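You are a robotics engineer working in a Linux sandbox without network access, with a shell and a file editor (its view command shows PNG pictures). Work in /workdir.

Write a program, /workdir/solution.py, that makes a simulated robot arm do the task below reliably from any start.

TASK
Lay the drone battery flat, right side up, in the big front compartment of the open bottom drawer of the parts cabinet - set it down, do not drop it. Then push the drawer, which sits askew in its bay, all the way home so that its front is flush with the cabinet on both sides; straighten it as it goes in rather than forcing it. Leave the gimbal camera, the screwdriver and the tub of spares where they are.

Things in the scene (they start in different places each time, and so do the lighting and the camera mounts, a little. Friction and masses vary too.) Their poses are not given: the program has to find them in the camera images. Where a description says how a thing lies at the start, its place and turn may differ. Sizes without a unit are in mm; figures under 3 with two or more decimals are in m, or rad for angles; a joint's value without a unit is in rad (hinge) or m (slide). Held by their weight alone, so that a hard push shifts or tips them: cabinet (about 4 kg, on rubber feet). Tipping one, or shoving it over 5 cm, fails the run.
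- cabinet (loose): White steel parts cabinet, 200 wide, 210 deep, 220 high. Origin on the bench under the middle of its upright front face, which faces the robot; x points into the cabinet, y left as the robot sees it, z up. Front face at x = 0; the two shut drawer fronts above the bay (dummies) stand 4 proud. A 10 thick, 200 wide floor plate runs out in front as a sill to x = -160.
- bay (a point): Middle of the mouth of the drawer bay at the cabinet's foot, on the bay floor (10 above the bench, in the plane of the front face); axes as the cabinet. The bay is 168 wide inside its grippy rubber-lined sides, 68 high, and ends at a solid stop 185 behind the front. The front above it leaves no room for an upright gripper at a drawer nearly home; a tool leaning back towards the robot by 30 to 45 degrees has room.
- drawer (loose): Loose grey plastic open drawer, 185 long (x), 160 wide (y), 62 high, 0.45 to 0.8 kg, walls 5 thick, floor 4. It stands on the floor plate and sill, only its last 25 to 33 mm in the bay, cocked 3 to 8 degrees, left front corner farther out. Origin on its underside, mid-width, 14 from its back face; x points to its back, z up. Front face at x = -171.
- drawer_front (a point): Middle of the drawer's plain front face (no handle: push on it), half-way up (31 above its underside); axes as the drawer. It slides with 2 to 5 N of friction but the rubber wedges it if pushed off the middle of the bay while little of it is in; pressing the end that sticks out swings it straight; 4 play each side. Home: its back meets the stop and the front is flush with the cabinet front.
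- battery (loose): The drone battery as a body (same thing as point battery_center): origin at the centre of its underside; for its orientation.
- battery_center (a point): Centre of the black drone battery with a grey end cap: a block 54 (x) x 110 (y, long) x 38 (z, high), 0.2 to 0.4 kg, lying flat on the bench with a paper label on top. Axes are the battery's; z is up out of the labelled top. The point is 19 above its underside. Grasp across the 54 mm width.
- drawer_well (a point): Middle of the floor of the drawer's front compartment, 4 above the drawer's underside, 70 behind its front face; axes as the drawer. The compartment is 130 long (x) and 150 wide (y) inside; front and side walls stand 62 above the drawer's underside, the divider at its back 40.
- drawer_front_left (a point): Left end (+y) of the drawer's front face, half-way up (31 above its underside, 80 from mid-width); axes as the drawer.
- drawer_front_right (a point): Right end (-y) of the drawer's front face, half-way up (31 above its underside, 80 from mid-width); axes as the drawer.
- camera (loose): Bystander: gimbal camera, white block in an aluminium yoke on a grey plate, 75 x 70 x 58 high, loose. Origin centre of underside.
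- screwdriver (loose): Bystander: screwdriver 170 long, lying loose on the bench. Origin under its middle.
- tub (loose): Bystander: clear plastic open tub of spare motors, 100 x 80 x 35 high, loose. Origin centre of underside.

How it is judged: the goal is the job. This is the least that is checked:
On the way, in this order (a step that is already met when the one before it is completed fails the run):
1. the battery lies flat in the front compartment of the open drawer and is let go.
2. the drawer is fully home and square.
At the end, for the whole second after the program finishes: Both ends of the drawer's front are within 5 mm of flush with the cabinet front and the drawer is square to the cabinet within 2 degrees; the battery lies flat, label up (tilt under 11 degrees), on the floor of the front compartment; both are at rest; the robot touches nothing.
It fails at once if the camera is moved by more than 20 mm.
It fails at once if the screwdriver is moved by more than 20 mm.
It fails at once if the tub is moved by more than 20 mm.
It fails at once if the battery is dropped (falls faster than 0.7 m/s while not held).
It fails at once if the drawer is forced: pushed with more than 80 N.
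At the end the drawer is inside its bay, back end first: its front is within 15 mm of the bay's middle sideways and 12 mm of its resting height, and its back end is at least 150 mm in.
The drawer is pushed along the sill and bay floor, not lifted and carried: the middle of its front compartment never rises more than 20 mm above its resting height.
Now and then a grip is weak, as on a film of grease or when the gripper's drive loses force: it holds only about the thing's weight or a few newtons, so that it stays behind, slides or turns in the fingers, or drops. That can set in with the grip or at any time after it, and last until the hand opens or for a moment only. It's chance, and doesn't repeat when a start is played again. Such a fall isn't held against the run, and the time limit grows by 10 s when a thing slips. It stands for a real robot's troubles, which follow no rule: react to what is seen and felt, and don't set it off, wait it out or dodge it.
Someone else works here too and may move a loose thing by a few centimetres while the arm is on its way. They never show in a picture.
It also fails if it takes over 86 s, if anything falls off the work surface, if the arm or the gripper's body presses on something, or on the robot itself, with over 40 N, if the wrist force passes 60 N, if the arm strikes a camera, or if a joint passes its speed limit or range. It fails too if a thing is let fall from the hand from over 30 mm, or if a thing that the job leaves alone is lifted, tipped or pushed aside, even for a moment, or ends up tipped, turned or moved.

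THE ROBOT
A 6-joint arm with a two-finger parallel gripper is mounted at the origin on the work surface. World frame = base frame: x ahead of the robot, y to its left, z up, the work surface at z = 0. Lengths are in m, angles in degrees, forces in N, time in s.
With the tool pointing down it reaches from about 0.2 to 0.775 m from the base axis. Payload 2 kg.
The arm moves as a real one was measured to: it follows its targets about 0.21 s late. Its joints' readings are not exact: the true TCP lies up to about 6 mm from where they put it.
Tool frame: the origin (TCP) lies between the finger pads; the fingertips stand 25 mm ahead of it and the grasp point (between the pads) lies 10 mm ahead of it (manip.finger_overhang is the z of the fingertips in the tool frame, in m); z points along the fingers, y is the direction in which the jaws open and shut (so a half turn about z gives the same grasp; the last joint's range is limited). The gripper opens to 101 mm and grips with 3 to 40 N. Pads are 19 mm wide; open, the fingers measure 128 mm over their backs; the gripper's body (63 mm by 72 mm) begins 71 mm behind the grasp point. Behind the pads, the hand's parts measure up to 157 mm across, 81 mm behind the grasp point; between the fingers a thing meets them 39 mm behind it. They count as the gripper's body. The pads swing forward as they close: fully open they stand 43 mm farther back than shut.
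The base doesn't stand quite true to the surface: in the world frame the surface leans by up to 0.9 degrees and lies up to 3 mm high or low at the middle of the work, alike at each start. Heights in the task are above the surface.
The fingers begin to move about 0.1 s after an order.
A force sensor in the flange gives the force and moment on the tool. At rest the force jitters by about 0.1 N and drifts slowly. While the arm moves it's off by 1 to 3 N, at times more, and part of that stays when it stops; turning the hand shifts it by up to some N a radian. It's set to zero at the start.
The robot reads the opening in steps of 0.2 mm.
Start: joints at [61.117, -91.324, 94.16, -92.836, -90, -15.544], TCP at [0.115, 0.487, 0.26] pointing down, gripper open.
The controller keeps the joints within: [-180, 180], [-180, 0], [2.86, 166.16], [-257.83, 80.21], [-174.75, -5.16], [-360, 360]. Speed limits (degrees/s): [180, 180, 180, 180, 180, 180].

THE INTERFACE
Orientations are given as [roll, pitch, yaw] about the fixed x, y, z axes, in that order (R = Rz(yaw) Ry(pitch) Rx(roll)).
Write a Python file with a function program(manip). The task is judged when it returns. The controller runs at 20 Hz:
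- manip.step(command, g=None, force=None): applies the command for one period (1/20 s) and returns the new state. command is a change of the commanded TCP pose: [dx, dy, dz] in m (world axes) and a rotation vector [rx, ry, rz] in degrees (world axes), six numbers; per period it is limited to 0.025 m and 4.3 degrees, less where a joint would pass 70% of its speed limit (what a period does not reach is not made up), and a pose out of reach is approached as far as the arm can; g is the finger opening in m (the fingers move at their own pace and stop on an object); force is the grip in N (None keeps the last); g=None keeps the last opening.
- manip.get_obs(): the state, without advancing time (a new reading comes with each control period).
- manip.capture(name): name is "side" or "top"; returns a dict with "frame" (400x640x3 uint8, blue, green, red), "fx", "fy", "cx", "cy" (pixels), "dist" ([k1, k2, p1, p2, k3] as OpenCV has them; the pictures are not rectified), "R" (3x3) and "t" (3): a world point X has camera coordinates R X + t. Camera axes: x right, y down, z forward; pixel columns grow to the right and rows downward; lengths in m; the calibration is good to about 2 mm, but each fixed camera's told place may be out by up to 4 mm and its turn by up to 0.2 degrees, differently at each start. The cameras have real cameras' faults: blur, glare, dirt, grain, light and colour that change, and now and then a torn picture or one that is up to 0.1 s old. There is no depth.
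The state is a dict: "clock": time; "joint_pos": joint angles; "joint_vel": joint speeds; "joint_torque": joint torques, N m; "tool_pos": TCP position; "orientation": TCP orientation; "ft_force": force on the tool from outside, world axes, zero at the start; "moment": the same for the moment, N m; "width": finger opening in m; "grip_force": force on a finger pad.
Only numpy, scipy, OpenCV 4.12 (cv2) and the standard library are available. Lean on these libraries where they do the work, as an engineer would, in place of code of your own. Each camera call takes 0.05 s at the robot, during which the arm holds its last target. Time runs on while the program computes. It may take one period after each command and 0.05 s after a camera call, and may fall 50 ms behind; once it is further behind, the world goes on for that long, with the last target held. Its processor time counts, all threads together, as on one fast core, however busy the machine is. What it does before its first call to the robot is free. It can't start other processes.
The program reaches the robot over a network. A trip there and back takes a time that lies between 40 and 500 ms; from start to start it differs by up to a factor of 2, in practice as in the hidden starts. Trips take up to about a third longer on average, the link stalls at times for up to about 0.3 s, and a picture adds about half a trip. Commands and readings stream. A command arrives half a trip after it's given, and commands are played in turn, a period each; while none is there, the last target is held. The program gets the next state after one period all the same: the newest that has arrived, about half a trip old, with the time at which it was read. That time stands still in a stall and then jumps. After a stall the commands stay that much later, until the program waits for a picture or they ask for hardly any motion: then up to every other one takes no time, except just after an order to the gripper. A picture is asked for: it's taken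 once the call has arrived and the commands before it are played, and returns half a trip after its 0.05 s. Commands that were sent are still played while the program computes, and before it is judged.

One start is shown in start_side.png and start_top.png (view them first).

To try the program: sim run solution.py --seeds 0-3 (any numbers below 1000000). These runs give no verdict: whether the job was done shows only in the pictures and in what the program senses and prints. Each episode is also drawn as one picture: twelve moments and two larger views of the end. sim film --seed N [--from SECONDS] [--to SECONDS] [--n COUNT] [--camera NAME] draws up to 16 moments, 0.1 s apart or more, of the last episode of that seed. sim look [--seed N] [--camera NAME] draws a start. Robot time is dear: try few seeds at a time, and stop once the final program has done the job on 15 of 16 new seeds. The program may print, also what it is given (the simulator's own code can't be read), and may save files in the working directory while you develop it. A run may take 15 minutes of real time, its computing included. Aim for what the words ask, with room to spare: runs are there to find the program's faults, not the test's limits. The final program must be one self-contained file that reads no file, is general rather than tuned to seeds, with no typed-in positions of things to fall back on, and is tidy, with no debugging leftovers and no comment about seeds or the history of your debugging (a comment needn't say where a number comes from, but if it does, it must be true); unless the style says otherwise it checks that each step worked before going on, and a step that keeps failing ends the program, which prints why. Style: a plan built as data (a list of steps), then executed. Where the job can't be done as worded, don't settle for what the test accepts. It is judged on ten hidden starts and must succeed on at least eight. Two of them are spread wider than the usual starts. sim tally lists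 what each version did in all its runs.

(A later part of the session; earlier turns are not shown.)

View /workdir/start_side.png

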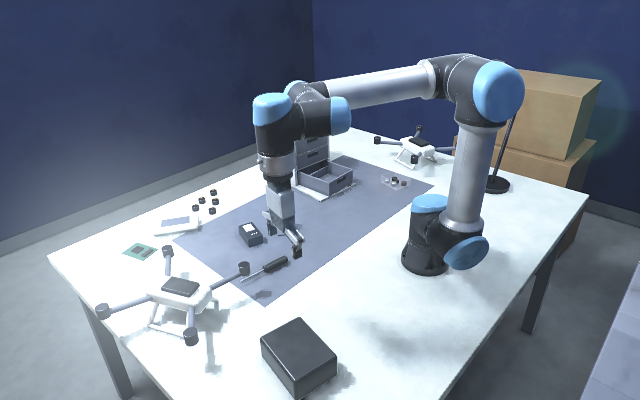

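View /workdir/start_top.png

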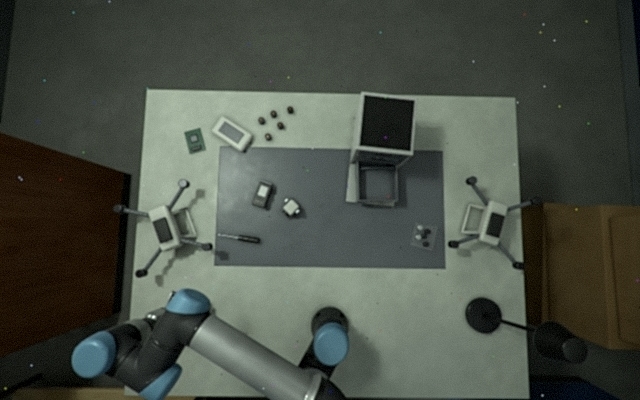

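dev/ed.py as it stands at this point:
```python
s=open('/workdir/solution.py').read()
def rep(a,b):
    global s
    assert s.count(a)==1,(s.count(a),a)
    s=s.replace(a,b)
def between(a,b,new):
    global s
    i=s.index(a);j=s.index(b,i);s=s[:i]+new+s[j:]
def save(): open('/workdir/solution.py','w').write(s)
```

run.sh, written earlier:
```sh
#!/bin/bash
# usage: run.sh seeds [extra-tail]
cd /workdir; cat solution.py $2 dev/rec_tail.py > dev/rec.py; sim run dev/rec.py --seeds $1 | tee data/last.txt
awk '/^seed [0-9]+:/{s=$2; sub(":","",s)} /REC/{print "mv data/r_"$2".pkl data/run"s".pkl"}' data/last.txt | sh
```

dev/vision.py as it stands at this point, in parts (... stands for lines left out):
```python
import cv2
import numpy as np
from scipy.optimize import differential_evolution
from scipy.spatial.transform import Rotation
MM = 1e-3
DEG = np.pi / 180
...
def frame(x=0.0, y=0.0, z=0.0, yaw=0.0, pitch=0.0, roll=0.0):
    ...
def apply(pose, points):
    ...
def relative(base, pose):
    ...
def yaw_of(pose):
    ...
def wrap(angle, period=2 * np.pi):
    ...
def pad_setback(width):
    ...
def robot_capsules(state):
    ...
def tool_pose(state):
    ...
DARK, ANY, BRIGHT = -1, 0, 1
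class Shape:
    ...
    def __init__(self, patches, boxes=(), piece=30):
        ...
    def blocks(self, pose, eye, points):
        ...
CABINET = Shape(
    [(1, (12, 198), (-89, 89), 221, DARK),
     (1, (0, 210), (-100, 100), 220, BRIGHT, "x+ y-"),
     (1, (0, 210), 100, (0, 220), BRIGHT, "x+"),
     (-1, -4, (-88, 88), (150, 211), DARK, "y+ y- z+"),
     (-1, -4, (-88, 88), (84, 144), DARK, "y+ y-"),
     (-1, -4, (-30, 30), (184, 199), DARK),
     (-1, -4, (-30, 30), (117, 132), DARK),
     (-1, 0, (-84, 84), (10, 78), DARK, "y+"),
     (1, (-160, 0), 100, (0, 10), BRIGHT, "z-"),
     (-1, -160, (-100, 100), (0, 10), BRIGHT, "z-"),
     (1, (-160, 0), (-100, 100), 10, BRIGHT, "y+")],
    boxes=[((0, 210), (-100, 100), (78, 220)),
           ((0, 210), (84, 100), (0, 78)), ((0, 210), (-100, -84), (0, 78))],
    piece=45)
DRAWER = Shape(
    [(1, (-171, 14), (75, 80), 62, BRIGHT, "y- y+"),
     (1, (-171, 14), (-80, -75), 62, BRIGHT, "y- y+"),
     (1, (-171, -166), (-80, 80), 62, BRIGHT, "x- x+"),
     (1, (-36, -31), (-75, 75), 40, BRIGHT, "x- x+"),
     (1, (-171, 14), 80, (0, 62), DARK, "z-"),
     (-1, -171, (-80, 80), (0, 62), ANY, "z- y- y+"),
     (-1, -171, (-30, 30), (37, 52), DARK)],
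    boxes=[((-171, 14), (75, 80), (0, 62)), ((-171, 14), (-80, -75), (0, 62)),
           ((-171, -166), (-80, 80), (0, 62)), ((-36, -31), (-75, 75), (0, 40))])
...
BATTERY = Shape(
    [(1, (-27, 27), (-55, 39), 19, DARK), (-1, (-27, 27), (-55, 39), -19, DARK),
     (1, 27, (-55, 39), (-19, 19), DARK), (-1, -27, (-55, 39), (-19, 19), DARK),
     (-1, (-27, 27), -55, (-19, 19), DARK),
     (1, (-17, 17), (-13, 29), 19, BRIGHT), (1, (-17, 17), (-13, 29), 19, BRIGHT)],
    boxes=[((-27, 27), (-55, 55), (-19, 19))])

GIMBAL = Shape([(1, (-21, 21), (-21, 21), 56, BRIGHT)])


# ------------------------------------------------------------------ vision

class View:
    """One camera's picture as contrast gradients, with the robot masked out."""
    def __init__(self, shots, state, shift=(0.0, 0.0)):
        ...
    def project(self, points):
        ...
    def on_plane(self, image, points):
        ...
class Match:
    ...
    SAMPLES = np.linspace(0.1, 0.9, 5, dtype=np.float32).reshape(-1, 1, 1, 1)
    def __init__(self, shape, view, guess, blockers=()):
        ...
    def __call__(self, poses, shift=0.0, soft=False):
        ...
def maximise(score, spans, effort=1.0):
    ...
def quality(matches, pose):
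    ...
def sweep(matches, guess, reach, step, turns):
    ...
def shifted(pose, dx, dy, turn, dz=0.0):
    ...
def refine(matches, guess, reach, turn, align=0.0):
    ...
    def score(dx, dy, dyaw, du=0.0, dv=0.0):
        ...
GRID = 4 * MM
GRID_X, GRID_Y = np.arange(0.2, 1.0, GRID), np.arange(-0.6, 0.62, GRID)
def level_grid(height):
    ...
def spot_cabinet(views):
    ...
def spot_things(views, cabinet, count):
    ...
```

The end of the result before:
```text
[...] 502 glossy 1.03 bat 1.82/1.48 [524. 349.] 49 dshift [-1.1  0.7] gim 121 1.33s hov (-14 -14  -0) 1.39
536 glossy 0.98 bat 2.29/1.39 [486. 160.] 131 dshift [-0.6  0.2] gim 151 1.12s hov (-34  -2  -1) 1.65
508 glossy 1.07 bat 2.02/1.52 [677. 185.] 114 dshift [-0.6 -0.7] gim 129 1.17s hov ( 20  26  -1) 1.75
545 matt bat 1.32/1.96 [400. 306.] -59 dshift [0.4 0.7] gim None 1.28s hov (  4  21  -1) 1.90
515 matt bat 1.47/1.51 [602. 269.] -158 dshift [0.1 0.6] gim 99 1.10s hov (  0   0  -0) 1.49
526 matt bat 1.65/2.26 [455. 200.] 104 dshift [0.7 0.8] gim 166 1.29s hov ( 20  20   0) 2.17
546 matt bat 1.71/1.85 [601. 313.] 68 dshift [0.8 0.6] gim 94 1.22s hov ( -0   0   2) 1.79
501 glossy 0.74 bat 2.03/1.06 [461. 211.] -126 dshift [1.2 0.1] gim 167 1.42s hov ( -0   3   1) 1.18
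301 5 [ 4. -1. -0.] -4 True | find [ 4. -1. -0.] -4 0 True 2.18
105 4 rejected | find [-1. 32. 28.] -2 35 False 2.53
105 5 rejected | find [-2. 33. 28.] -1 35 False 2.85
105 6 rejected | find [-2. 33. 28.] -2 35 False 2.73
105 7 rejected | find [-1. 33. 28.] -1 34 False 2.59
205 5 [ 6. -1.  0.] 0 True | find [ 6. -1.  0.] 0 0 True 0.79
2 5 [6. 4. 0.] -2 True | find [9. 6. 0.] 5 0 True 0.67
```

```bash
cd /workdir && dev/run.sh 501,546 2>&1 | grep -v "REC"
```

```bash
cd /workdir && sed -n 156,268p solution.py; sed -n 392,440p solution.py; sed -n 520,625p solution.py
```

```text
seed 501: ran (49.7 s, 3.01 s of it while the program computed)
  peaks (forces smoothed over 0.04 s; joint_speed as a share of its limit): {'wrist_N': 24.05, 'joint_speed': 0.52}
  printed:
      0.0 s: survey
      2.9 s: reach over the battery
      7.0 s: grip it
      9.8 s: lift it
     12.2 s: carry it to the drawer
     16.0 s: set it down
     22.5 s: check how it lies
             the battery lies (-3, 2) mm from the middle of the compartment
     26.3 s: touch the drawer
     30.4 s: straighten it
     33.4 s: push it home
     44.3 s: check that it is flush
             the front stands out -2 mm
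    Done: the battery lies in the drawer and the drawer is home.
seed 546: ran (51.95 s, 2.43 s of it while the program computed)
  peaks (forces smoothed over 0.04 s; joint_speed as a share of its limit): {'wrist_N': 27.18, 'joint_speed': 0.52}
  printed:
      0.0 s: survey
      3.0 s: reach over the battery
      7.6 s: grip it
     10.5 s: lift it
     13.0 s: carry it to the drawer
     17.4 s: set it down
     24.3 s: check how it lies
             the battery lies (5, -5) mm from the middle of the compartment
     28.1 s: touch the drawer
     31.1 s: straighten it
     33.8 s: push it home
     46.2 s: check that it is flush
             the front stands out 0 mm
    Done: the battery lies in the drawer and the drawer is home.
seed 501 drawn, picture: /workdir/pics/film_74_501.png
seed 546 drawn, picture: /workdir/pics/film_74_546.png
2 run
```

```text


# ------------------------------------------------------------- edge models

DARK, ANY, BRIGHT = -1, 0, 1


class Shape:
    """A thing as the borders of its flat patches and as solid boxes, given in mm.

    A patch is (facing, x, y, z, tone): one of x, y, z is a number and the others are ranges.
    It faces along that axis with the given sign, and is darker or brighter than what lies
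    around it. An optional last item lists the borders to use, such as "x- z+".
    Each look is a list of patches; in each view, the look that fits best counts.
    """

    def __init__(self, *looks, boxes, piece=30):
        borders = [(*border, np.arange(len(looks)) == index) for index, look in enumerate(looks)
                   for patch in look for border in self.borders(piece, *patch)]
        self.starts, self.ends, self.normals, self.tones, self.looks = map(np.array, zip(*borders))
        self.boxes = np.array(boxes) * MM

    @staticmethod
    def borders(piece, facing, x, y, z, tone, only=None):
        """(start, end, normal, tone) for each piece of a patch's border."""
        extent = [x, y, z]
        n = next(i for i in range(3) if np.isscalar(extent[i]))
        u, v = ((n + 1) % 3, (n + 2) % 3)[::facing]
        corners = np.full((5, 3), float(extent[n]))
        corners[:, u] = np.take(extent[u], [0, 1, 1, 0, 0])
        corners[:, v] = np.take(extent[v], [0, 0, 1, 1, 0])
        names = ["xyz"[v] + "-", "xyz"[u] + "+", "xyz"[v] + "+", "xyz"[u] + "-"]
        for name, a, b in zip(names, corners, corners[1:]):
            if only is None or name in only:
                cuts = np.linspace(a, b, int(np.ceil(np.linalg.norm(b - a) / piece)) + 1) * MM
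                for start, end in zip(cuts, cuts[1:]):
                    yield start, end, facing * np.eye(3)[n], tone

    def hides(self, pose, eye, points):
        """Which of the world points this thing hides from the eye."""
        inverse = np.linalg.inv(pose)
        points = apply(inverse, points)
        rays = apply(inverse, eye[None]) - points + 1e-9
        walls = self.boxes + [0.3 * MM, -0.3 * MM]
        hits = (walls[:, None] - points[..., None]) / rays[..., None]
        enter, leave = hits.min(-1).max(-1), hits.max(-1).min(-1)
        return ((enter < leave) & (leave > 0)).any(0)

    def gap(self, pose, spheres):
        """The least distance between this thing and the spheres."""
        centres = apply(np.linalg.inv(pose), spheres[:, :3])
        nearest = np.clip(centres, self.boxes[:, None, :, 0], self.boxes[:, None, :, 1])
        return (np.linalg.norm(centres - nearest, axis=-1) - spheres[:, 3]).min()


CABINET = Shape(
    [(1, (12, 198), (-89, 89), 221, DARK),                   # mat on top
     (1, (0, 210), (-100, 100), 220, BRIGHT, "x+ y-"),
     (1, (0, 210), 100, (0, 220), BRIGHT, "x+"),
     (-1, -4, (-88, 88), (150, 211), DARK, "y+ y- z+"),      # dummy fronts and their slots
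     (-1, -4, (-88, 88), (84, 144), DARK, "y+ y-"),
     (-1, -4, (-30, 30), (184, 199), DARK),
     (-1, -4, (-30, 30), (117, 132), DARK),
     (-1, 0, (-84, 84), (10, 78), DARK, "y+"),               # bay
     (1, (-160, 0), 100, (0, 10), BRIGHT, "z-"),             # sill
     (-1, -160, (-100, 100), (0, 10), BRIGHT, "z-"),
     (1, (-160, 0), (-100, 100), 10, BRIGHT, "y+")],
    boxes=[((0, 210), (-100, 100), (78, 220)),
           ((0, 210), (84, 100), (0, 78)), ((0, 210), (-100, -84), (0, 78))],
    piece=45)

DRAWER = Shape(
    [(1, (-171, 14), (75, 80), 62, BRIGHT, "y- y+"),         # rims of the walls and the divider
     (1, (-171, 14), (-80, -75), 62, BRIGHT, "y- y+"),
     (1, (-171, -166), (-80, 80), 62, BRIGHT, "x- x+"),
     (1, (-36, -31), (-75, 75), 40, BRIGHT, "x- x+"),
     (1, (-171, 14), 80, (0, 62), DARK, "z-"),               # left wall against the sill
     (-1, -171, (-80, 80), (0, 62), ANY, "z- y- y+"),        # front and its slot
     (-1, -171, (-30, 30), (36, 51), DARK)],
    boxes=[((-171, 14), (75, 80), (0, 62)), ((-171, 14), (-80, -75), (0, 62)),
           ((-171, -166), (-80, 80), (0, 62)), ((-36, -31), (-75, 75), (0, 40))])

# What the side camera sees of the drawer when it is nearly shut.
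SHUT_DRAWER = Shape(
    [(-1, -171, (-80, 80), (0, 62), DARK, "z-"), (-1, -171, (-30, 30), (36, 51), DARK)],
    boxes=DRAWER.boxes / MM)

# The battery, with the origin at its centre. As a rule it is a dark block with a label and a
# row of lamps, and its grey cap (y > 39) hardly shows. Under a lamp's glare its top shines.
LABEL = 2 * [(1, (-17, 17), (-13, 29), 19, BRIGHT)]          # counted double
MATT = [(1, (-27, 27), (-55, 39), 19, DARK), (-1, (-27, 27), (-55, 39), -19, DARK),
        (1, 27, (-55, 39), (-19, 19), DARK), (-1, -27, (-55, 39), (-19, 19), DARK),
        (-1, (-27, 27), -55, (-19, 19), DARK),
        (1, (-16, 16), (-41, -34), 19, BRIGHT, "y- y+"), *LABEL]
SHINING = [(1, (-27, 27), (-55, 55), 19, BRIGHT), *LABEL,
           (1, 27, (-55, 55), (-19, 19), DARK), (-1, -27, (-55, 55), (-19, 19), DARK),
           (1, (-27, 27), 55, (-19, 19), DARK), (-1, (-27, 27), -55, (-19, 19), DARK)]
BATTERY = Shape(MATT, boxes=[])
CAPPED_BATTERY = Shape([*MATT, (1, (-27, 27), 55, (-19, 19), DARK)], boxes=[])
GLOSSY_BATTERY = Shape(MATT, SHINING, boxes=[])
# The shapes to track it by, in turn. The glossy one is more easily taken for something else,
# so it has a higher least quality of its own.
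USUAL_LOOKS = [(BATTERY, None), (GLOSSY_BATTERY, 1.15)]

# Only the top of its white block; to keep clear of it, it is taken as a cylinder.
GIMBAL = Shape([(1, (-25, 25), (-21, 21), 56, BRIGHT)], boxes=[])


# ------------------------------------------------------------------ vision

class View:
    """One camera's picture as contrast gradients, with the robot masked out.

    """Rough poses (at z = 0) of a level pattern at a given height.

    They are the best few in all views together, then those in each alone, as glare may blind one.
    bright and dark mark the parts of the pattern, given arrays of x and y in mm;
    allowed marks the places to consider, given an array of world points.
    """
    cell = 4
    axes = np.arange(200, 1000, cell), np.arange(-640, 640, cell), [height / MM]
    points = np.stack(np.meshgrid(*axes, indexing="ij"), -1)[:, :, 0] * MM
    masks = [allowed(points) & (view.sample(view.free, points) > 0.5) for view in views]
    x, y = np.mgrid[-36:37, -36:37] * cell
    kernels = []
    for yaw in yaws:
        u, v = x * np.cos(yaw) + y * np.sin(yaw), y * np.cos(yaw) - x * np.sin(yaw)
        light = bright(u, v)
        shade = dark(u, v) & ~light
        kernels.append(light / light.sum() - shade / shade.sum())
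    plans = [view.sample(np.log(view.grey + 8), points) for view in views]
    alone = np.array([[cv2.filter2D(plan, -1, kernel) for kernel in kernels] for plan in plans])
    poses = []
    for responses, mask in zip([alone.sum(0), *alone], [masks[0], *masks]):
        best = responses.max(0)
        peaks = (best == cv2.dilate(best, np.ones((13, 13)))) & mask
        for row, column in np.argwhere(peaks)[np.argsort(-best[peaks])[:count]]:
            pose = frame(*points[row, column, :2], 0, yaws[responses[:, row, column].argmax()])
            if all(np.linalg.norm((pose - other)[:2, 3]) > 12 * MM for other in poses):
                poses.append(pose)
    return poses


def rectangle(half_x, half_y, centre_y=0):
    return lambda x, y: (abs(x) <= half_x) & (abs(y - centre_y) <= half_y)


def border(half_x, half_y, width):
    outer, inner = rectangle(half_x + width, half_y + width), rectangle(half_x, half_y)
    return lambda x, y: outer(x, y) & ~inner(x, y)


class Scene:
    """What is known of the things on the bench, kept up to date from (top, side) views."""

    def __init__(self):
        self.cabinet = self.battery = self.gimbal = None
        self.battery_looks = USUAL_LOOKS
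        # Middle of the lower edge of the drawer's front, in the cabinet's frame. The first
        # search for it is centred on how the task says the drawer sits in its bay.
        self.front = frame(29 * MM - DRAWER_LENGTH, -15 * MM, SILL, 5 * DEG)
        # The side view's shift near the cabinet and near the battery.

    def battery_guesses(self, shape, views, height, count, allowed):
        """Level poses, either way round, for each likely label at that height."""
        for label in spot(views, height, rectangle(15, 19), rectangle(27, 47, -16),
                          np.arange(0, 360, 30) * DEG, count, allowed):
            label = at_height(label, height - BATTERY_HALF[2])
            rough = sweep(self.matches(shape, views, label), label, 8 * MM, 4 * MM,
                          np.arange(0, 360, 10) * DEG, frame(y=-LABEL_OFFSET))
            yield rough
            yield rough @ frame(y=2 * LABEL_OFFSET, yaw=np.pi)

    def flat_fits(self, shape, views):
        """(matches, pose) for a battery flat on the bench or on the drawer's floor."""
        def on_bench(points):
            x, y, _ = np.moveaxis(apply(np.linalg.inv(self.cabinet), points), -1, 0)
            return (np.linalg.norm(points, axis=-1) < 0.82) & ((x < -0.17) | (abs(y) > 0.11))

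        for floor, count, allowed in ((0, 3, on_bench), (SILL + DRAWER_FLOOR, 1, self.in_well)):
            top = floor + 2 * BATTERY_HALF[2]
            for guess in self.battery_guesses(shape, views, top, count, allowed):
                matches = self.matches(shape, views, guess)
                yield matches, refine(matches, guess, 6 * MM, 10 * DEG)

    def leaning_fits(self, views):
        """(matches, pose) for a fallen battery with one end on a wall of the drawer."""
        def near_drawer(points):
            x, y, _ = np.moveaxis(apply(np.linalg.inv(self.well), points), -1, 0)
            return (abs(y) < 0.17) & (x > -0.15) & (x < 0.09)

        def propped(dx, dy, dyaw, droll):
            """Low edge on the floor, label on the top camera's line of sight to it."""
            turned = frame(yaw=yaw_of(guess) + dyaw, roll=roll + droll)
            height = floor + abs(turned[..., 2, :3]) @ BATTERY_HALF
            to_label = apply(turned, on_top)[..., 0, :]
            rise = height + to_label[..., 2] - label[2]
            x, y, _ = (label + np.multiply.outer(rise, sight / sight[2]) - to_label).T
            return frame(x + dx, y + dy, height) @ turned

        on_top = np.array([[0, LABEL_OFFSET, BATTERY_HALF[2]]])
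        axis = np.linspace((0, -0.04, 0), (0, 0.04, 0), 9)
        for guess in self.battery_guesses(BATTERY, views[:1], 65 * MM, 2, near_drawer):
            label = apply(guess, on_top)[0]
            sight = views[0].eye - label
            floor = SILL + DRAWER_FLOOR if self.in_well(label[None])[0] else 0
            for roll in (-38 * DEG, 38 * DEG):
                matches = self.matches(BATTERY, views, propped(0, 0, 0, 0))
                pose = propped(*maximise(lambda *step: evidence(matches, propped(*step)),
                                         [8 * MM, 8 * MM, 20 * DEG, 18 * DEG], effort=2))
                core = np.c_[apply(pose, axis), np.full(len(axis), BATTERY_HALF[2])]
                if abs(DRAWER.gap(self.drawer, core)) < 10 * MM:
                    yield matches, pose

    def accept_flat(self, views, pose):
        """Settle which way round a flat fit lies and whether it shines; keep it if it convinces."""
        matt, capped, glossy = (self.matches(shape, views, pose)
                                for shape in (BATTERY, CAPPED_BATTERY, GLOSSY_BATTERY))
        turned = [pose @ frame(y=side * 2 * LABEL_OFFSET, yaw=np.pi) for side in (1, -1)]
        pose = max((refine(capped + glossy, guess, 6 * MM, 6 * DEG) for guess in [pose, *turned]),
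                   key=lambda fit: evidence(capped + glossy, fit))
        shining = evidence(glossy, pose) > 1.12 * evidence(matt, pose)
        matches, least = (glossy, 1.3) if shining else (matt, None)
        pose = refine(matches, pose, 4 * MM, 4 * DEG, align=1.5)
        if not self.convincing(matches, pose, least):
            views[-1].shift = self.cabinet_shift.copy()
            return False
        self.battery, self.battery_shift = pose, views[-1].shift.copy()
        least = min(0.7 * quality(glossy[-1:], pose), 1.15)     # later only the side view sees it
        self.battery_looks = [(GLOSSY_BATTERY, least)] if shining else USUAL_LOOKS
        return True

    def find_battery(self, views):
        def best(fits):
            return max(fits, key=lambda fit: evidence(*fit), default=(None, None))

        for shape in (BATTERY, GLOSSY_BATTERY):
            matches, pose = best(self.flat_fits(shape, views))
            if matches and self.accept_flat(views, pose):
                return
        matches, pose = best(self.leaning_fits(views))
        require(matches and quality(matches, pose) > 0.9,
                "the battery is not in sight with its label up")
        self.battery, self.battery_shift = pose, self.cabinet_shift

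    def track_battery(self, views, reach):
        for shape, least in self.battery_looks:
            matches = self.matches(shape, views, self.battery)
            pose = relocate(matches, self.battery, reach, 30 * DEG)
            if self.convincing(matches, pose, least):
                self.battery = pose
                return
        raise StepFailed("the battery is not lying where it should")

    def find_gimbal(self, views):
        """Look for the gimbal camera where it could be in the way of the fingers."""
        def nearby(points):
            distance = np.linalg.norm((points - self.battery[:3, 3])[..., :2], axis=-1)
            return (distance > 0.055) & (distance < 0.2)

        matches = [Match(GIMBAL, view, None, []) for view in views]
        fits = [refine(matches, rough, 8 * MM, 20 * DEG)
                for rough in spot(views, 56 * MM, rectangle(22, 18), border(27, 23, 12),
                                  np.arange(0, 180, 15) * DEG, 3, nearby)]
        self.gimbal = max((pose for pose in fits if quality(matches, pose) > 1.45),
                          key=lambda pose: evidence(matches, pose), default=None)

    def room_for(self, spheres):
```

```bash
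cd /workdir/dev && python3 - <<'E'
from ed import *
rep('*looks, boxes, piece=30','*looks, boxes=(), piece=30')
rep('BATTERY = Shape(MATT, boxes=[])','BATTERY = Shape(MATT)')
rep('DARK)], boxes=[])\nGLOSSY','DARK)])     # for telling its ends apart\nGLOSSY')
rep('Shape(MATT, SHINING, boxes=[])','Shape(MATT, SHINING)')
rep('56, BRIGHT)], boxes=[])','56, BRIGHT)])')
save()
E
cd ..; awk 'length>100' solution.py; grep -n "DBG\|seed" solution.py; python3 -m pyflakes solution.py 2>/dev/null; md5sum solution.py; sim run solution.py --seeds 400-403 | tee data/finA.txt
```

```text
CAPPED_BATTERY = Shape([*MATT, (1, (-27, 27), 55, (-19, 19), DARK)])     # for telling its ends apart
db984ea70e74dc7f6948aead0c3185af  solution.py
seed 400: ran (44.36 s, 2.65 s of it while the program computed)
  peaks (forces smoothed over 0.04 s; joint_speed as a share of its limit): {'wrist_N': 21.13, 'joint_speed': 0.52}
  printed:
      0.0 s: survey
      2.7 s: reach over the battery
      6.8 s: grip it
      9.6 s: lift it
     11.7 s: carry it to the drawer
     15.0 s: set it down
     21.5 s: check how it lies
             the battery lies (6, -1) mm from the middle of the compartment
     25.0 s: touch the drawer
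     28.2 s: straighten it
     30.6 s: push it home
     39.2 s: check that it is flush
             the front stands out 1 mm
    Done: the battery lies in the drawer and the drawer is home.
seed 401: ran (47.49 s, 2.54 s of it while the program computed)
  peaks (forces smoothed over 0.04 s; joint_speed as a share of its limit): {'wrist_N': 23.67, 'joint_speed': 0.52}; upsets: ['battery was moved 19 mm at 5.5 s']
  printed:
      0.0 s: survey
      2.7 s: reach over the battery
      8.4 s: grip it
     11.0 s: lift it
     13.2 s: carry it to the drawer
     16.6 s: set it down
     22.8 s: check how it lies
             the battery lies (3, 0) mm from the middle of the compartment
     26.4 s: touch the drawer
     29.7 s: straighten it
     32.6 s: push it home
     42.1 s: check that it is flush
             the front stands out 1 mm
    Done: the battery lies in the drawer and the drawer is home.
seed 402: ran (47.63 s, 2.67 s of it while the program computed)
  peaks (forces smoothed over 0.04 s; joint_speed as a share of its limit): {'wrist_N': 19.1, 'joint_speed': 0.52}; upsets: ['battery was moved 20 mm at 5.5 s']
  printed:
      0.0 s: survey
      2.6 s: reach over the battery
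      8.5 s: grip it
     10.9 s: lift it
     13.0 s: carry it to the drawer
     16.7 s: set it down
     23.0 s: check how it lies
             the battery lies (-1, 3) mm from the middle of the compartment
     26.4 s: touch the drawer
     30.4 s: straighten it
     33.1 s: push it home
     42.2 s: check that it is flush
             the front stands out 0 mm
    Done: the battery lies in the drawer and the drawer is home.
seed 403: ran (46.03 s, 2.8 s of it while the program computed)
  peaks (forces smoothed over 0.04 s; joint_speed as a share of its limit): {'wrist_N': 21.06, 'joint_speed': 0.52}; upsets: ['battery was moved 28 mm at 5.2 s']
  printed:
      0.0 s: survey
      2.7 s: reach over the battery
      8.2 s: grip it
     10.8 s: lift it
     12.9 s: carry it to the drawer
     16.1 s: set it down
     22.7 s: check how it lies
             the battery lies (1, -0) mm from the middle of the compartment
     26.1 s: touch the drawer
     29.6 s: straighten it
     32.5 s: push it home
     40.9 s: check that it is flush
             the front stands out 1 mm
    Done: the battery lies in the drawer and the drawer is home.
seed 400 drawn, picture: /workdir/pics/film_78_400.png
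seed 401 drawn, picture: /workdir/pics/film_78_401.png
seed 402 drawn, picture: /workdir/pics/film_78_402.png
seed 403 drawn, picture: /workdir/pics/film_78_403.png
4 run
```

```bash
cd /workdir && sim run solution.py --seeds 404-409 | tee data/finB.txt | grep -v " s: "
```

View /workdir/pics/film_78_401.png

```text
seed 404: ran (49.55 s, 2.56 s of it while the program computed)
  peaks (forces smoothed over 0.04 s; joint_speed as a share of its limit): {'wrist_N': 25.0, 'joint_speed': 0.54}; upsets: ['battery was moved 27 mm at 5.5 s']
  printed:
             the battery lies (2, 6) mm from the middle of the compartment
             the front stands out -1 mm
    Done: the battery lies in the drawer and the drawer is home.
seed 405: ran (49.88 s, 2.62 s of it while the program computed)
  peaks (forces smoothed over 0.04 s; joint_speed as a share of its limit): {'wrist_N': 28.41, 'joint_speed': 0.52}
  printed:
             the battery lies (3, -11) mm from the middle of the compartment
             the front stands out 1 mm
    Done: the battery lies in the drawer and the drawer is home.
seed 406: ran (46.01 s, 2.61 s of it while the program computed)
  peaks (forces smoothed over 0.04 s; joint_speed as a share of its limit): {'wrist_N': 24.77, 'joint_speed': 0.52}
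  printed:
             the battery lies (2, -0) mm from the middle of the compartment
             the front stands out 0 mm
    Done: the battery lies in the drawer and the drawer is home.
seed 407: ran (47.7 s, 2.57 s of it while the program computed)
  peaks (forces smoothed over 0.04 s; joint_speed as a share of its limit): {'wrist_N': 20.85, 'joint_speed': 0.52}
  printed:
             the battery lies (8, -6) mm from the middle of the compartment
             the front stands out 1 mm
    Done: the battery lies in the drawer and the drawer is home.
seed 408: ran (45.01 s, 2.56 s of it while the program computed)
  peaks (forces smoothed over 0.04 s; joint_speed as a share of its limit): {'wrist_N': 20.98, 'joint_speed': 0.55}; upsets: ['battery was moved 26 mm at 5.1 s']
  printed:
             the battery lies (3, 1) mm from the middle of the compartment
             the front stands out 3 mm
    Done: the battery lies in the drawer and the drawer is home.
seed 409: ran (53.5 s, 2.49 s of it while the program computed)
  peaks (forces smoothed over 0.04 s; joint_speed as a share of its limit): {'wrist_N': 27.41, 'joint_speed': 0.51}
  printed:
             the battery lies (2, -6) mm from the middle of the compartment
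             the front stands out 0 mm
    Done: the battery lies in the drawer and the drawer is home.
seed 404 drawn, picture: /workdir/pics/film_84_404.png
seed 405 drawn, picture: /workdir/pics/film_84_405.png
seed 406 drawn, picture: /workdir/pics/film_84_406.png
seed 407 drawn, picture: /workdir/pics/film_84_407.png
seed 408 drawn, picture: /workdir/pics/film_84_408.png
seed 409 drawn, picture: /workdir/pics/film_84_409.png
6 run
```

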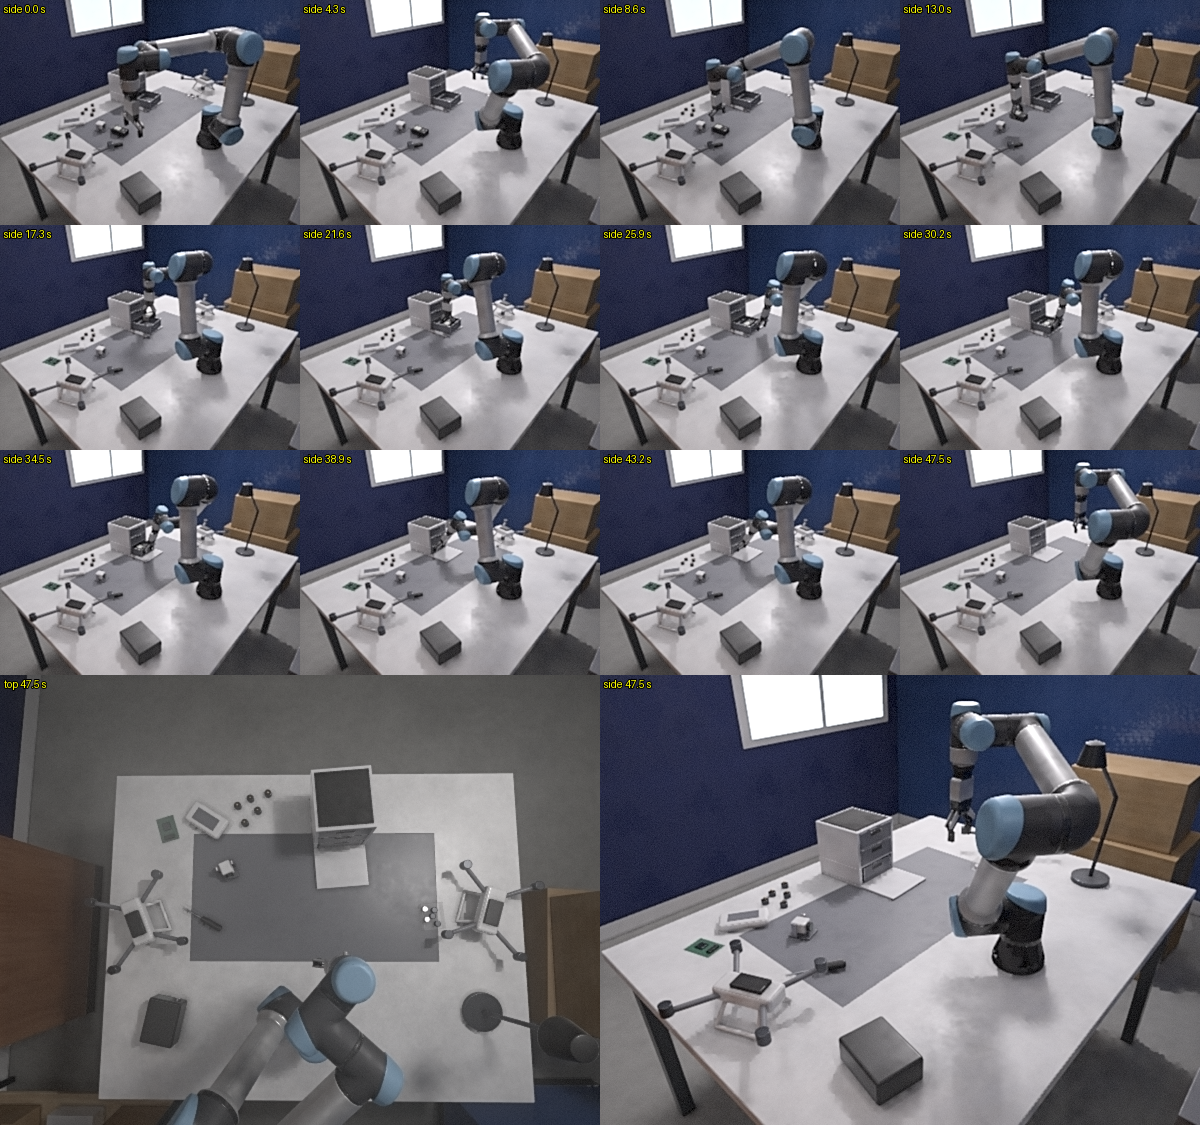

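```bash
cd /workdir && sim run solution.py --seeds 410-415 | tee data/finC.txt | grep -v " s: "
```

```text
seed 410: ran (48.9 s, 2.52 s of it while the program computed)
  peaks (forces smoothed over 0.04 s; joint_speed as a share of its limit): {'wrist_N': 26.99, 'joint_speed': 0.52}
  printed:
             the battery lies (5, 3) mm from the middle of the compartment
             the front stands out 1 mm
    Done: the battery lies in the drawer and the drawer is home.
seed 411: ran (46.29 s, 2.62 s of it while the program computed)
  peaks (forces smoothed over 0.04 s; joint_speed as a share of its limit): {'wrist_N': 24.41, 'joint_speed': 0.52}; upsets: ['battery was moved 29 mm at 5.3 s']
  printed:
             the battery lies (3, -2) mm from the middle of the compartment
             the front stands out 0 mm
    Done: the battery lies in the drawer and the drawer is home.
seed 412: ran (52.73 s, 2.68 s of it while the program computed)
  peaks (forces smoothed over 0.04 s; joint_speed as a share of its limit): {'wrist_N': 18.26, 'joint_speed': 0.52}
  printed:
             failed: the grip is weak
             the battery lies (-0, 2) mm from the middle of the compartment
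             the front stands out -2 mm
    Done: the battery lies in the drawer and the drawer is home.
seed 413: ran (44.33 s, 2.63 s of it while the program computed)
  peaks (forces smoothed over 0.04 s; joint_speed as a share of its limit): {'wrist_N': 23.4, 'joint_speed': 0.52}; upsets: ['battery was moved 29 mm at 5.5 s']
  printed:
             the battery lies (8, -0) mm from the middle of the compartment
             the front stands out 3 mm
    Done: the battery lies in the drawer and the drawer is home.
seed 414: ran (53.98 s, 2.48 s of it while the program computed)
  peaks (forces smoothed over 0.04 s; joint_speed as a share of its limit): {'wrist_N': 22.87, 'joint_speed': 0.52}
  printed:
             failed: the battery is not between the fingers
             the battery lies (8, -5) mm from the middle of the compartment
             the front stands out 1 mm
    Done: the battery lies in the drawer and the drawer is home.
seed 415: ran (46.57 s, 2.35 s of it while the program computed)
  peaks (forces smoothed over 0.04 s; joint_speed as a share of its limit): {'wrist_N': 24.0, 'joint_speed': 0.6}
  printed:
             the battery lies (5, -4) mm from the middle of the compartment
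             the front stands out 1 mm
    Done: the battery lies in the drawer and the drawer is home.
seed 410 drawn, picture: /workdir/pics/film_90_410.png
seed 411 drawn, picture: /workdir/pics/film_90_411.png
seed 412 drawn, picture: /workdir/pics/film_90_412.png
seed 413 drawn, picture: /workdir/pics/film_90_413.png
seed 414 drawn, picture: /workdir/pics/film_90_414.png
seed 415 drawn, picture: /workdir/pics/film_90_415.png
6 run
```

```bash
cd /workdir && awk '/^seed 41[24]: ran/{p=1} /^seed 41[35]: ran/{p=0} p' data/finC.txt; python3 - <<'E'
import cv2,glob,numpy as np
T=[]
for s in range(400,416):
    f=cv2.imread(sorted(glob.glob(f'pics/film_*_{s}.png'))[-1]);top,side=f[675:,:600],f[675:,600:]
    a=cv2.resize(side[105:245,190:380],None,fx=2.5,fy=2.5,interpolation=cv2.INTER_CUBIC)
    a=np.clip(a*max(1,120/np.median(a)),0,255).astype(np.uint8)
    T.append(cv2.putText(a,str(s),(5,22),0,.7,(0,0,255),2))
cv2.imwrite('pics/ends.png',np.vstack([np.hstack(T[i:i+4]) for i in range(0,16,4)]))
E
sim film --seed 414 --from 7 --to 20 --n 16 --camera side; sim tally | tail -12
```

View /workdir/pics/ends.png

```text
seed 412: ran (52.73 s, 2.68 s of it while the program computed)
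  peaks (forces smoothed over 0.04 s; joint_speed as a share of its limit): {'wrist_N': 18.26, 'joint_speed': 0.52}
  printed:
      0.0 s: survey
      2.6 s: reach over the battery
      7.0 s: grip it
             failed: the grip is weak
     12.5 s: reach over the battery
     14.0 s: grip it
     16.5 s: lift it
     18.5 s: carry it to the drawer
     22.2 s: set it down
     28.7 s: check how it lies
             the battery lies (-0, 2) mm from the middle of the compartment
     32.4 s: touch the drawer
     36.6 s: straighten it
     38.5 s: push it home
     47.5 s: check that it is flush
             the front stands out -2 mm
    Done: the battery lies in the drawer and the drawer is home.
seed 414: ran (53.98 s, 2.48 s of it while the program computed)
  peaks (forces smoothed over 0.04 s; joint_speed as a share of its limit): {'wrist_N': 22.87, 'joint_speed': 0.52}
  printed:
      0.0 s: survey
      2.9 s: reach over the battery
      6.7 s: grip it
      9.5 s: lift it
             failed: the battery is not between the fingers
     11.5 s: reach over the battery
     13.5 s: grip it
     16.2 s: lift it
     18.6 s: carry it to the drawer
     22.3 s: set it down
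     28.9 s: check how it lies
             the battery lies (8, -5) mm from the middle of the compartment
     32.8 s: touch the drawer
     35.9 s: straighten it
     38.7 s: push it home
     48.5 s: check that it is flush
             the front stands out 1 mm
    Done: the battery lies in the drawer and the drawer is home.
picture: /workdir/pics/part_2_414.png
version 15, dev/rec.py: 1 runs, on seeds 10; peak wrist force 29 N, highest fall 0 mm, largest shift of a thing to be left alone 0 mm
version 16, solution.py: 4 runs, on seeds 100-103; peak wrist force 28 N, highest fall 0 mm, largest shift of a thing to be left alone 0 mm
version 17, dev/rec.py: 2 runs, on seeds 102-103; peak wrist force 27 N, highest fall 0 mm, largest shift of a thing to be left alone 0 mm
version 18, solution.py: 8 runs, on seeds 200-207; peak wrist force 36 N, highest fall 0 mm, largest shift of a thing to be left alone 1 mm
version 19, dev/rec.py: 2 runs, on seeds 203,205; peak wrist force 35 N, highest fall 0 mm, largest shift of a thing to be left alone 0 mm
version 20, dev/rec.py: 3 runs, on seeds 203,205,301; peak wrist force 26 N, highest fall 0 mm, largest shift of a thing to be left alone 0 mm
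version 21, solution.py: 8 runs, on seeds 300-307; peak wrist force 28 N, highest fall 0 mm, largest shift of a thing to be left alone 0 mm
version 22, dev/rec.py: 4 runs, on seeds 502,510,528,531; peak wrist force 27 N, highest fall 0 mm, largest shift of a thing to be left alone 0 mm
version 23, dev/rec.py: 6 runs, on seeds 301,501-502,508,536,545; peak wrist force 27 N, highest fall 0 mm, largest shift of a thing to be left alone 0 mm
version 24, dev/rec.py: 4 runs, on seeds 501,515,526,546; peak wrist force 29 N, highest fall 0 mm, largest shift of a thing to be left alone 0 mm
version 25, dev/rec.py: 2 runs, on seeds 501,546; peak wrist force 27 N, highest fall 0 mm, largest shift of a thing to be left alone 0 mm
version 26, solution.py as it stands: 16 runs, on seeds 400-415; peak wrist force 28 N, highest fall 0 mm, largest shift of a thing to be left alone 0 mm
```

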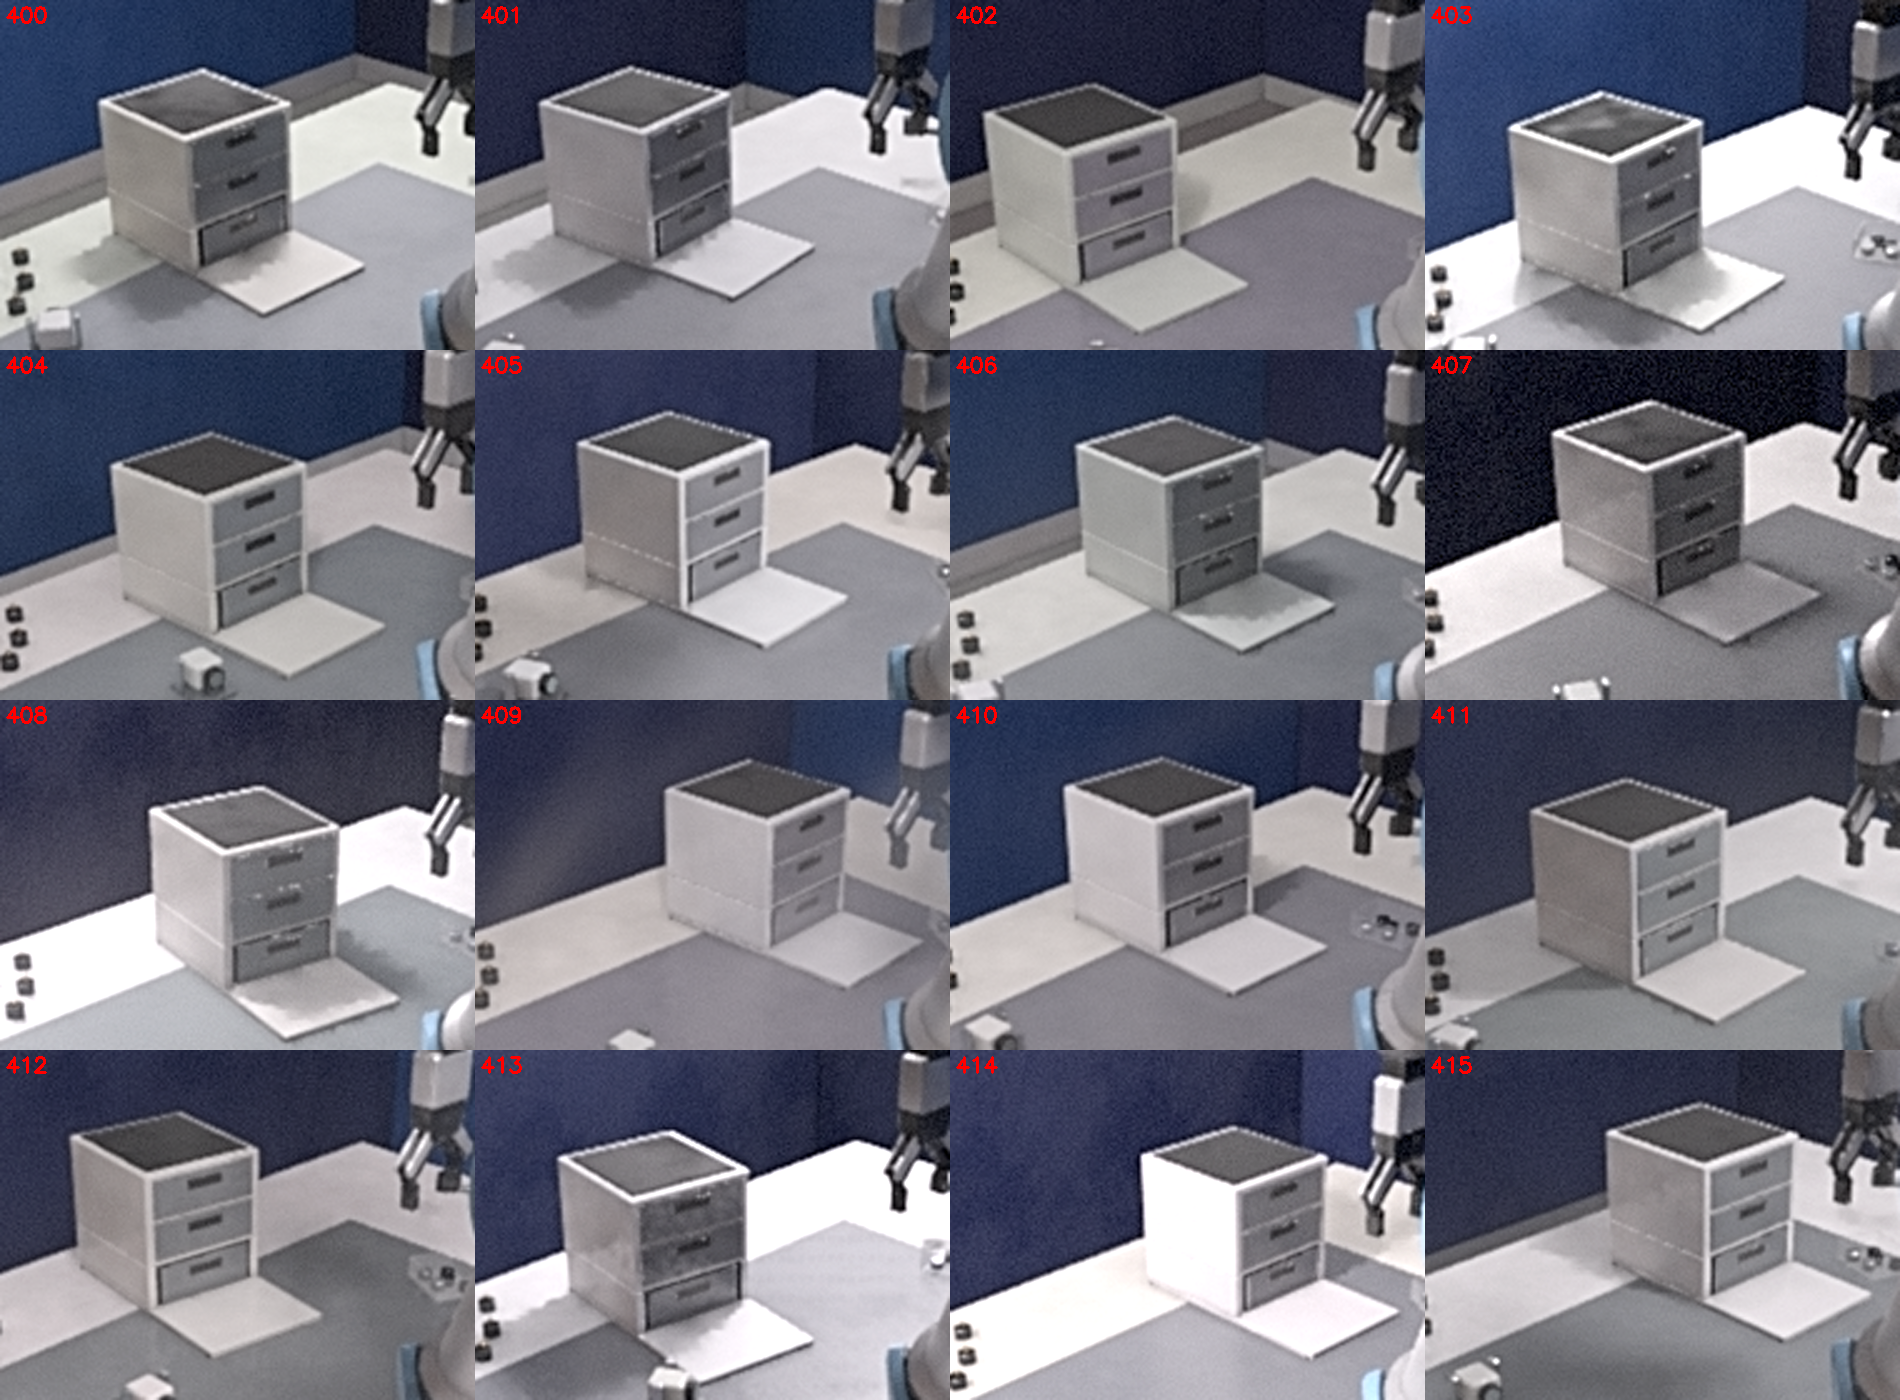

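View /workdir/pics/part_2_414.png

```bash
cd /workdir && md5sum solution.py; cat data/finA.txt data/finB.txt data/finC.txt | grep -c "was moved"; cat data/finA.txt data/finB.txt data/finC.txt | grep -o "moved [0-9]* mm" | sort | sed -n '1p;$p'; sim tally | head -16
```

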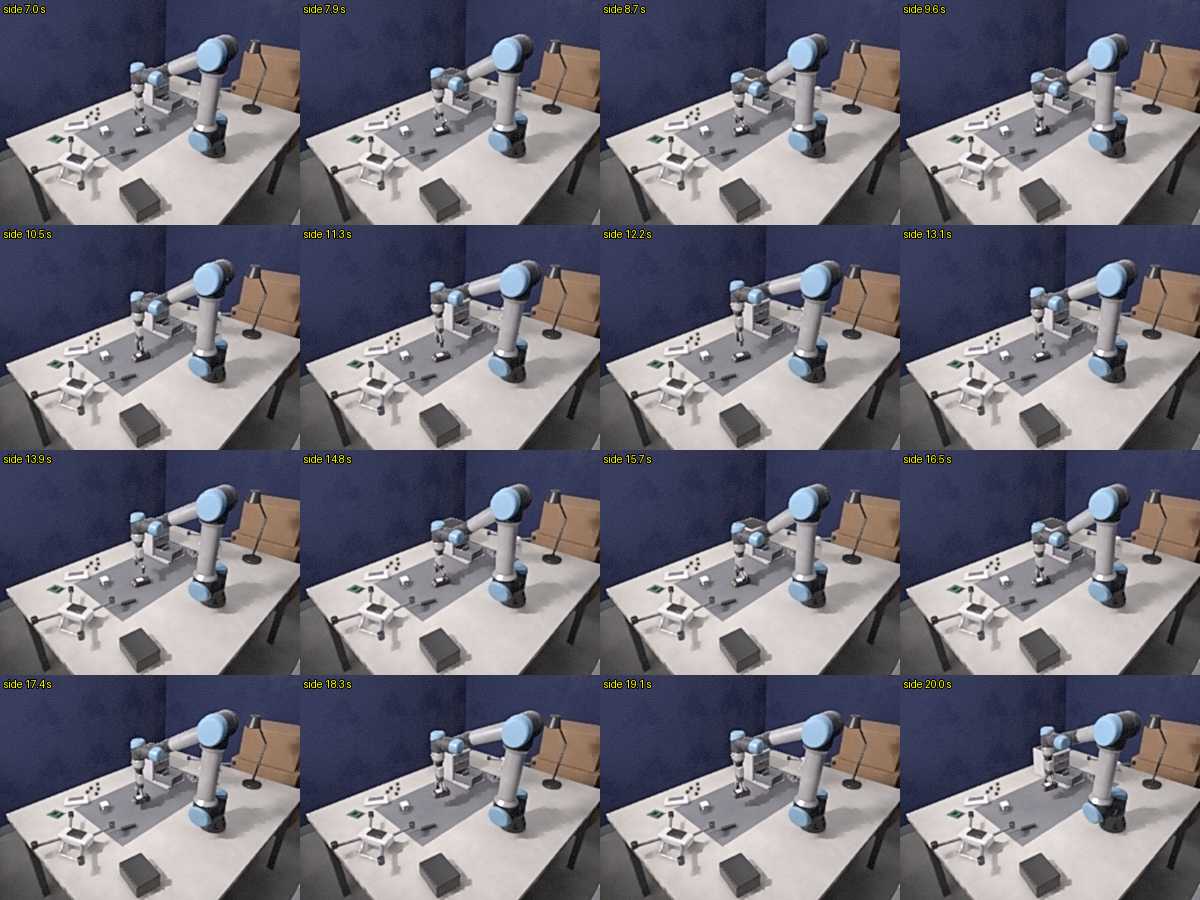

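```text
db984ea70e74dc7f6948aead0c3185af  solution.py
7
moved 19 mm
moved 29 mm
versions 1-14: 30 runs
version 15, dev/rec.py: 1 runs, on seeds 10; peak wrist force 29 N, highest fall 0 mm, largest shift of a thing to be left alone 0 mm
version 16, solution.py: 4 runs, on seeds 100-103; peak wrist force 28 N, highest fall 0 mm, largest shift of a thing to be left alone 0 mm
version 17, dev/rec.py: 2 runs, on seeds 102-103; peak wrist force 27 N, highest fall 0 mm, largest shift of a thing to be left alone 0 mm
version 18, solution.py: 8 runs, on seeds 200-207; peak wrist force 36 N, highest fall 0 mm, largest shift of a thing to be left alone 1 mm
version 19, dev/rec.py: 2 runs, on seeds 203,205; peak wrist force 35 N, highest fall 0 mm, largest shift of a thing to be left alone 0 mm
version 20, dev/rec.py: 3 runs, on seeds 203,205,301; peak wrist force 26 N, highest fall 0 mm, largest shift of a thing to be left alone 0 mm
version 21, solution.py: 8 runs, on seeds 300-307; peak wrist force 28 N, highest fall 0 mm, largest shift of a thing to be left alone 0 mm
version 22, dev/rec.py: 4 runs, on seeds 502,510,528,531; peak wrist force 27 N, highest fall 0 mm, largest shift of a thing to be left alone 0 mm
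version 23, dev/rec.py: 6 runs, on seeds 301,501-502,508,536,545; peak wrist force 27 N, highest fall 0 mm, largest shift of a thing to be left alone 0 mm
version 24, dev/rec.py: 4 runs, on seeds 501,515,526,546; peak wrist force 29 N, highest fall 0 mm, largest shift of a thing to be left alone 0 mm
version 25, dev/rec.py: 2 runs, on seeds 501,546; peak wrist force 27 N, highest fall 0 mm, largest shift of a thing to be left alone 0 mm
version 26, solution.py as it stands: 16 runs, on seeds 400-415; peak wrist force 28 N, highest fall 0 mm, largest shift of a thing to be left alone 0 mm
```

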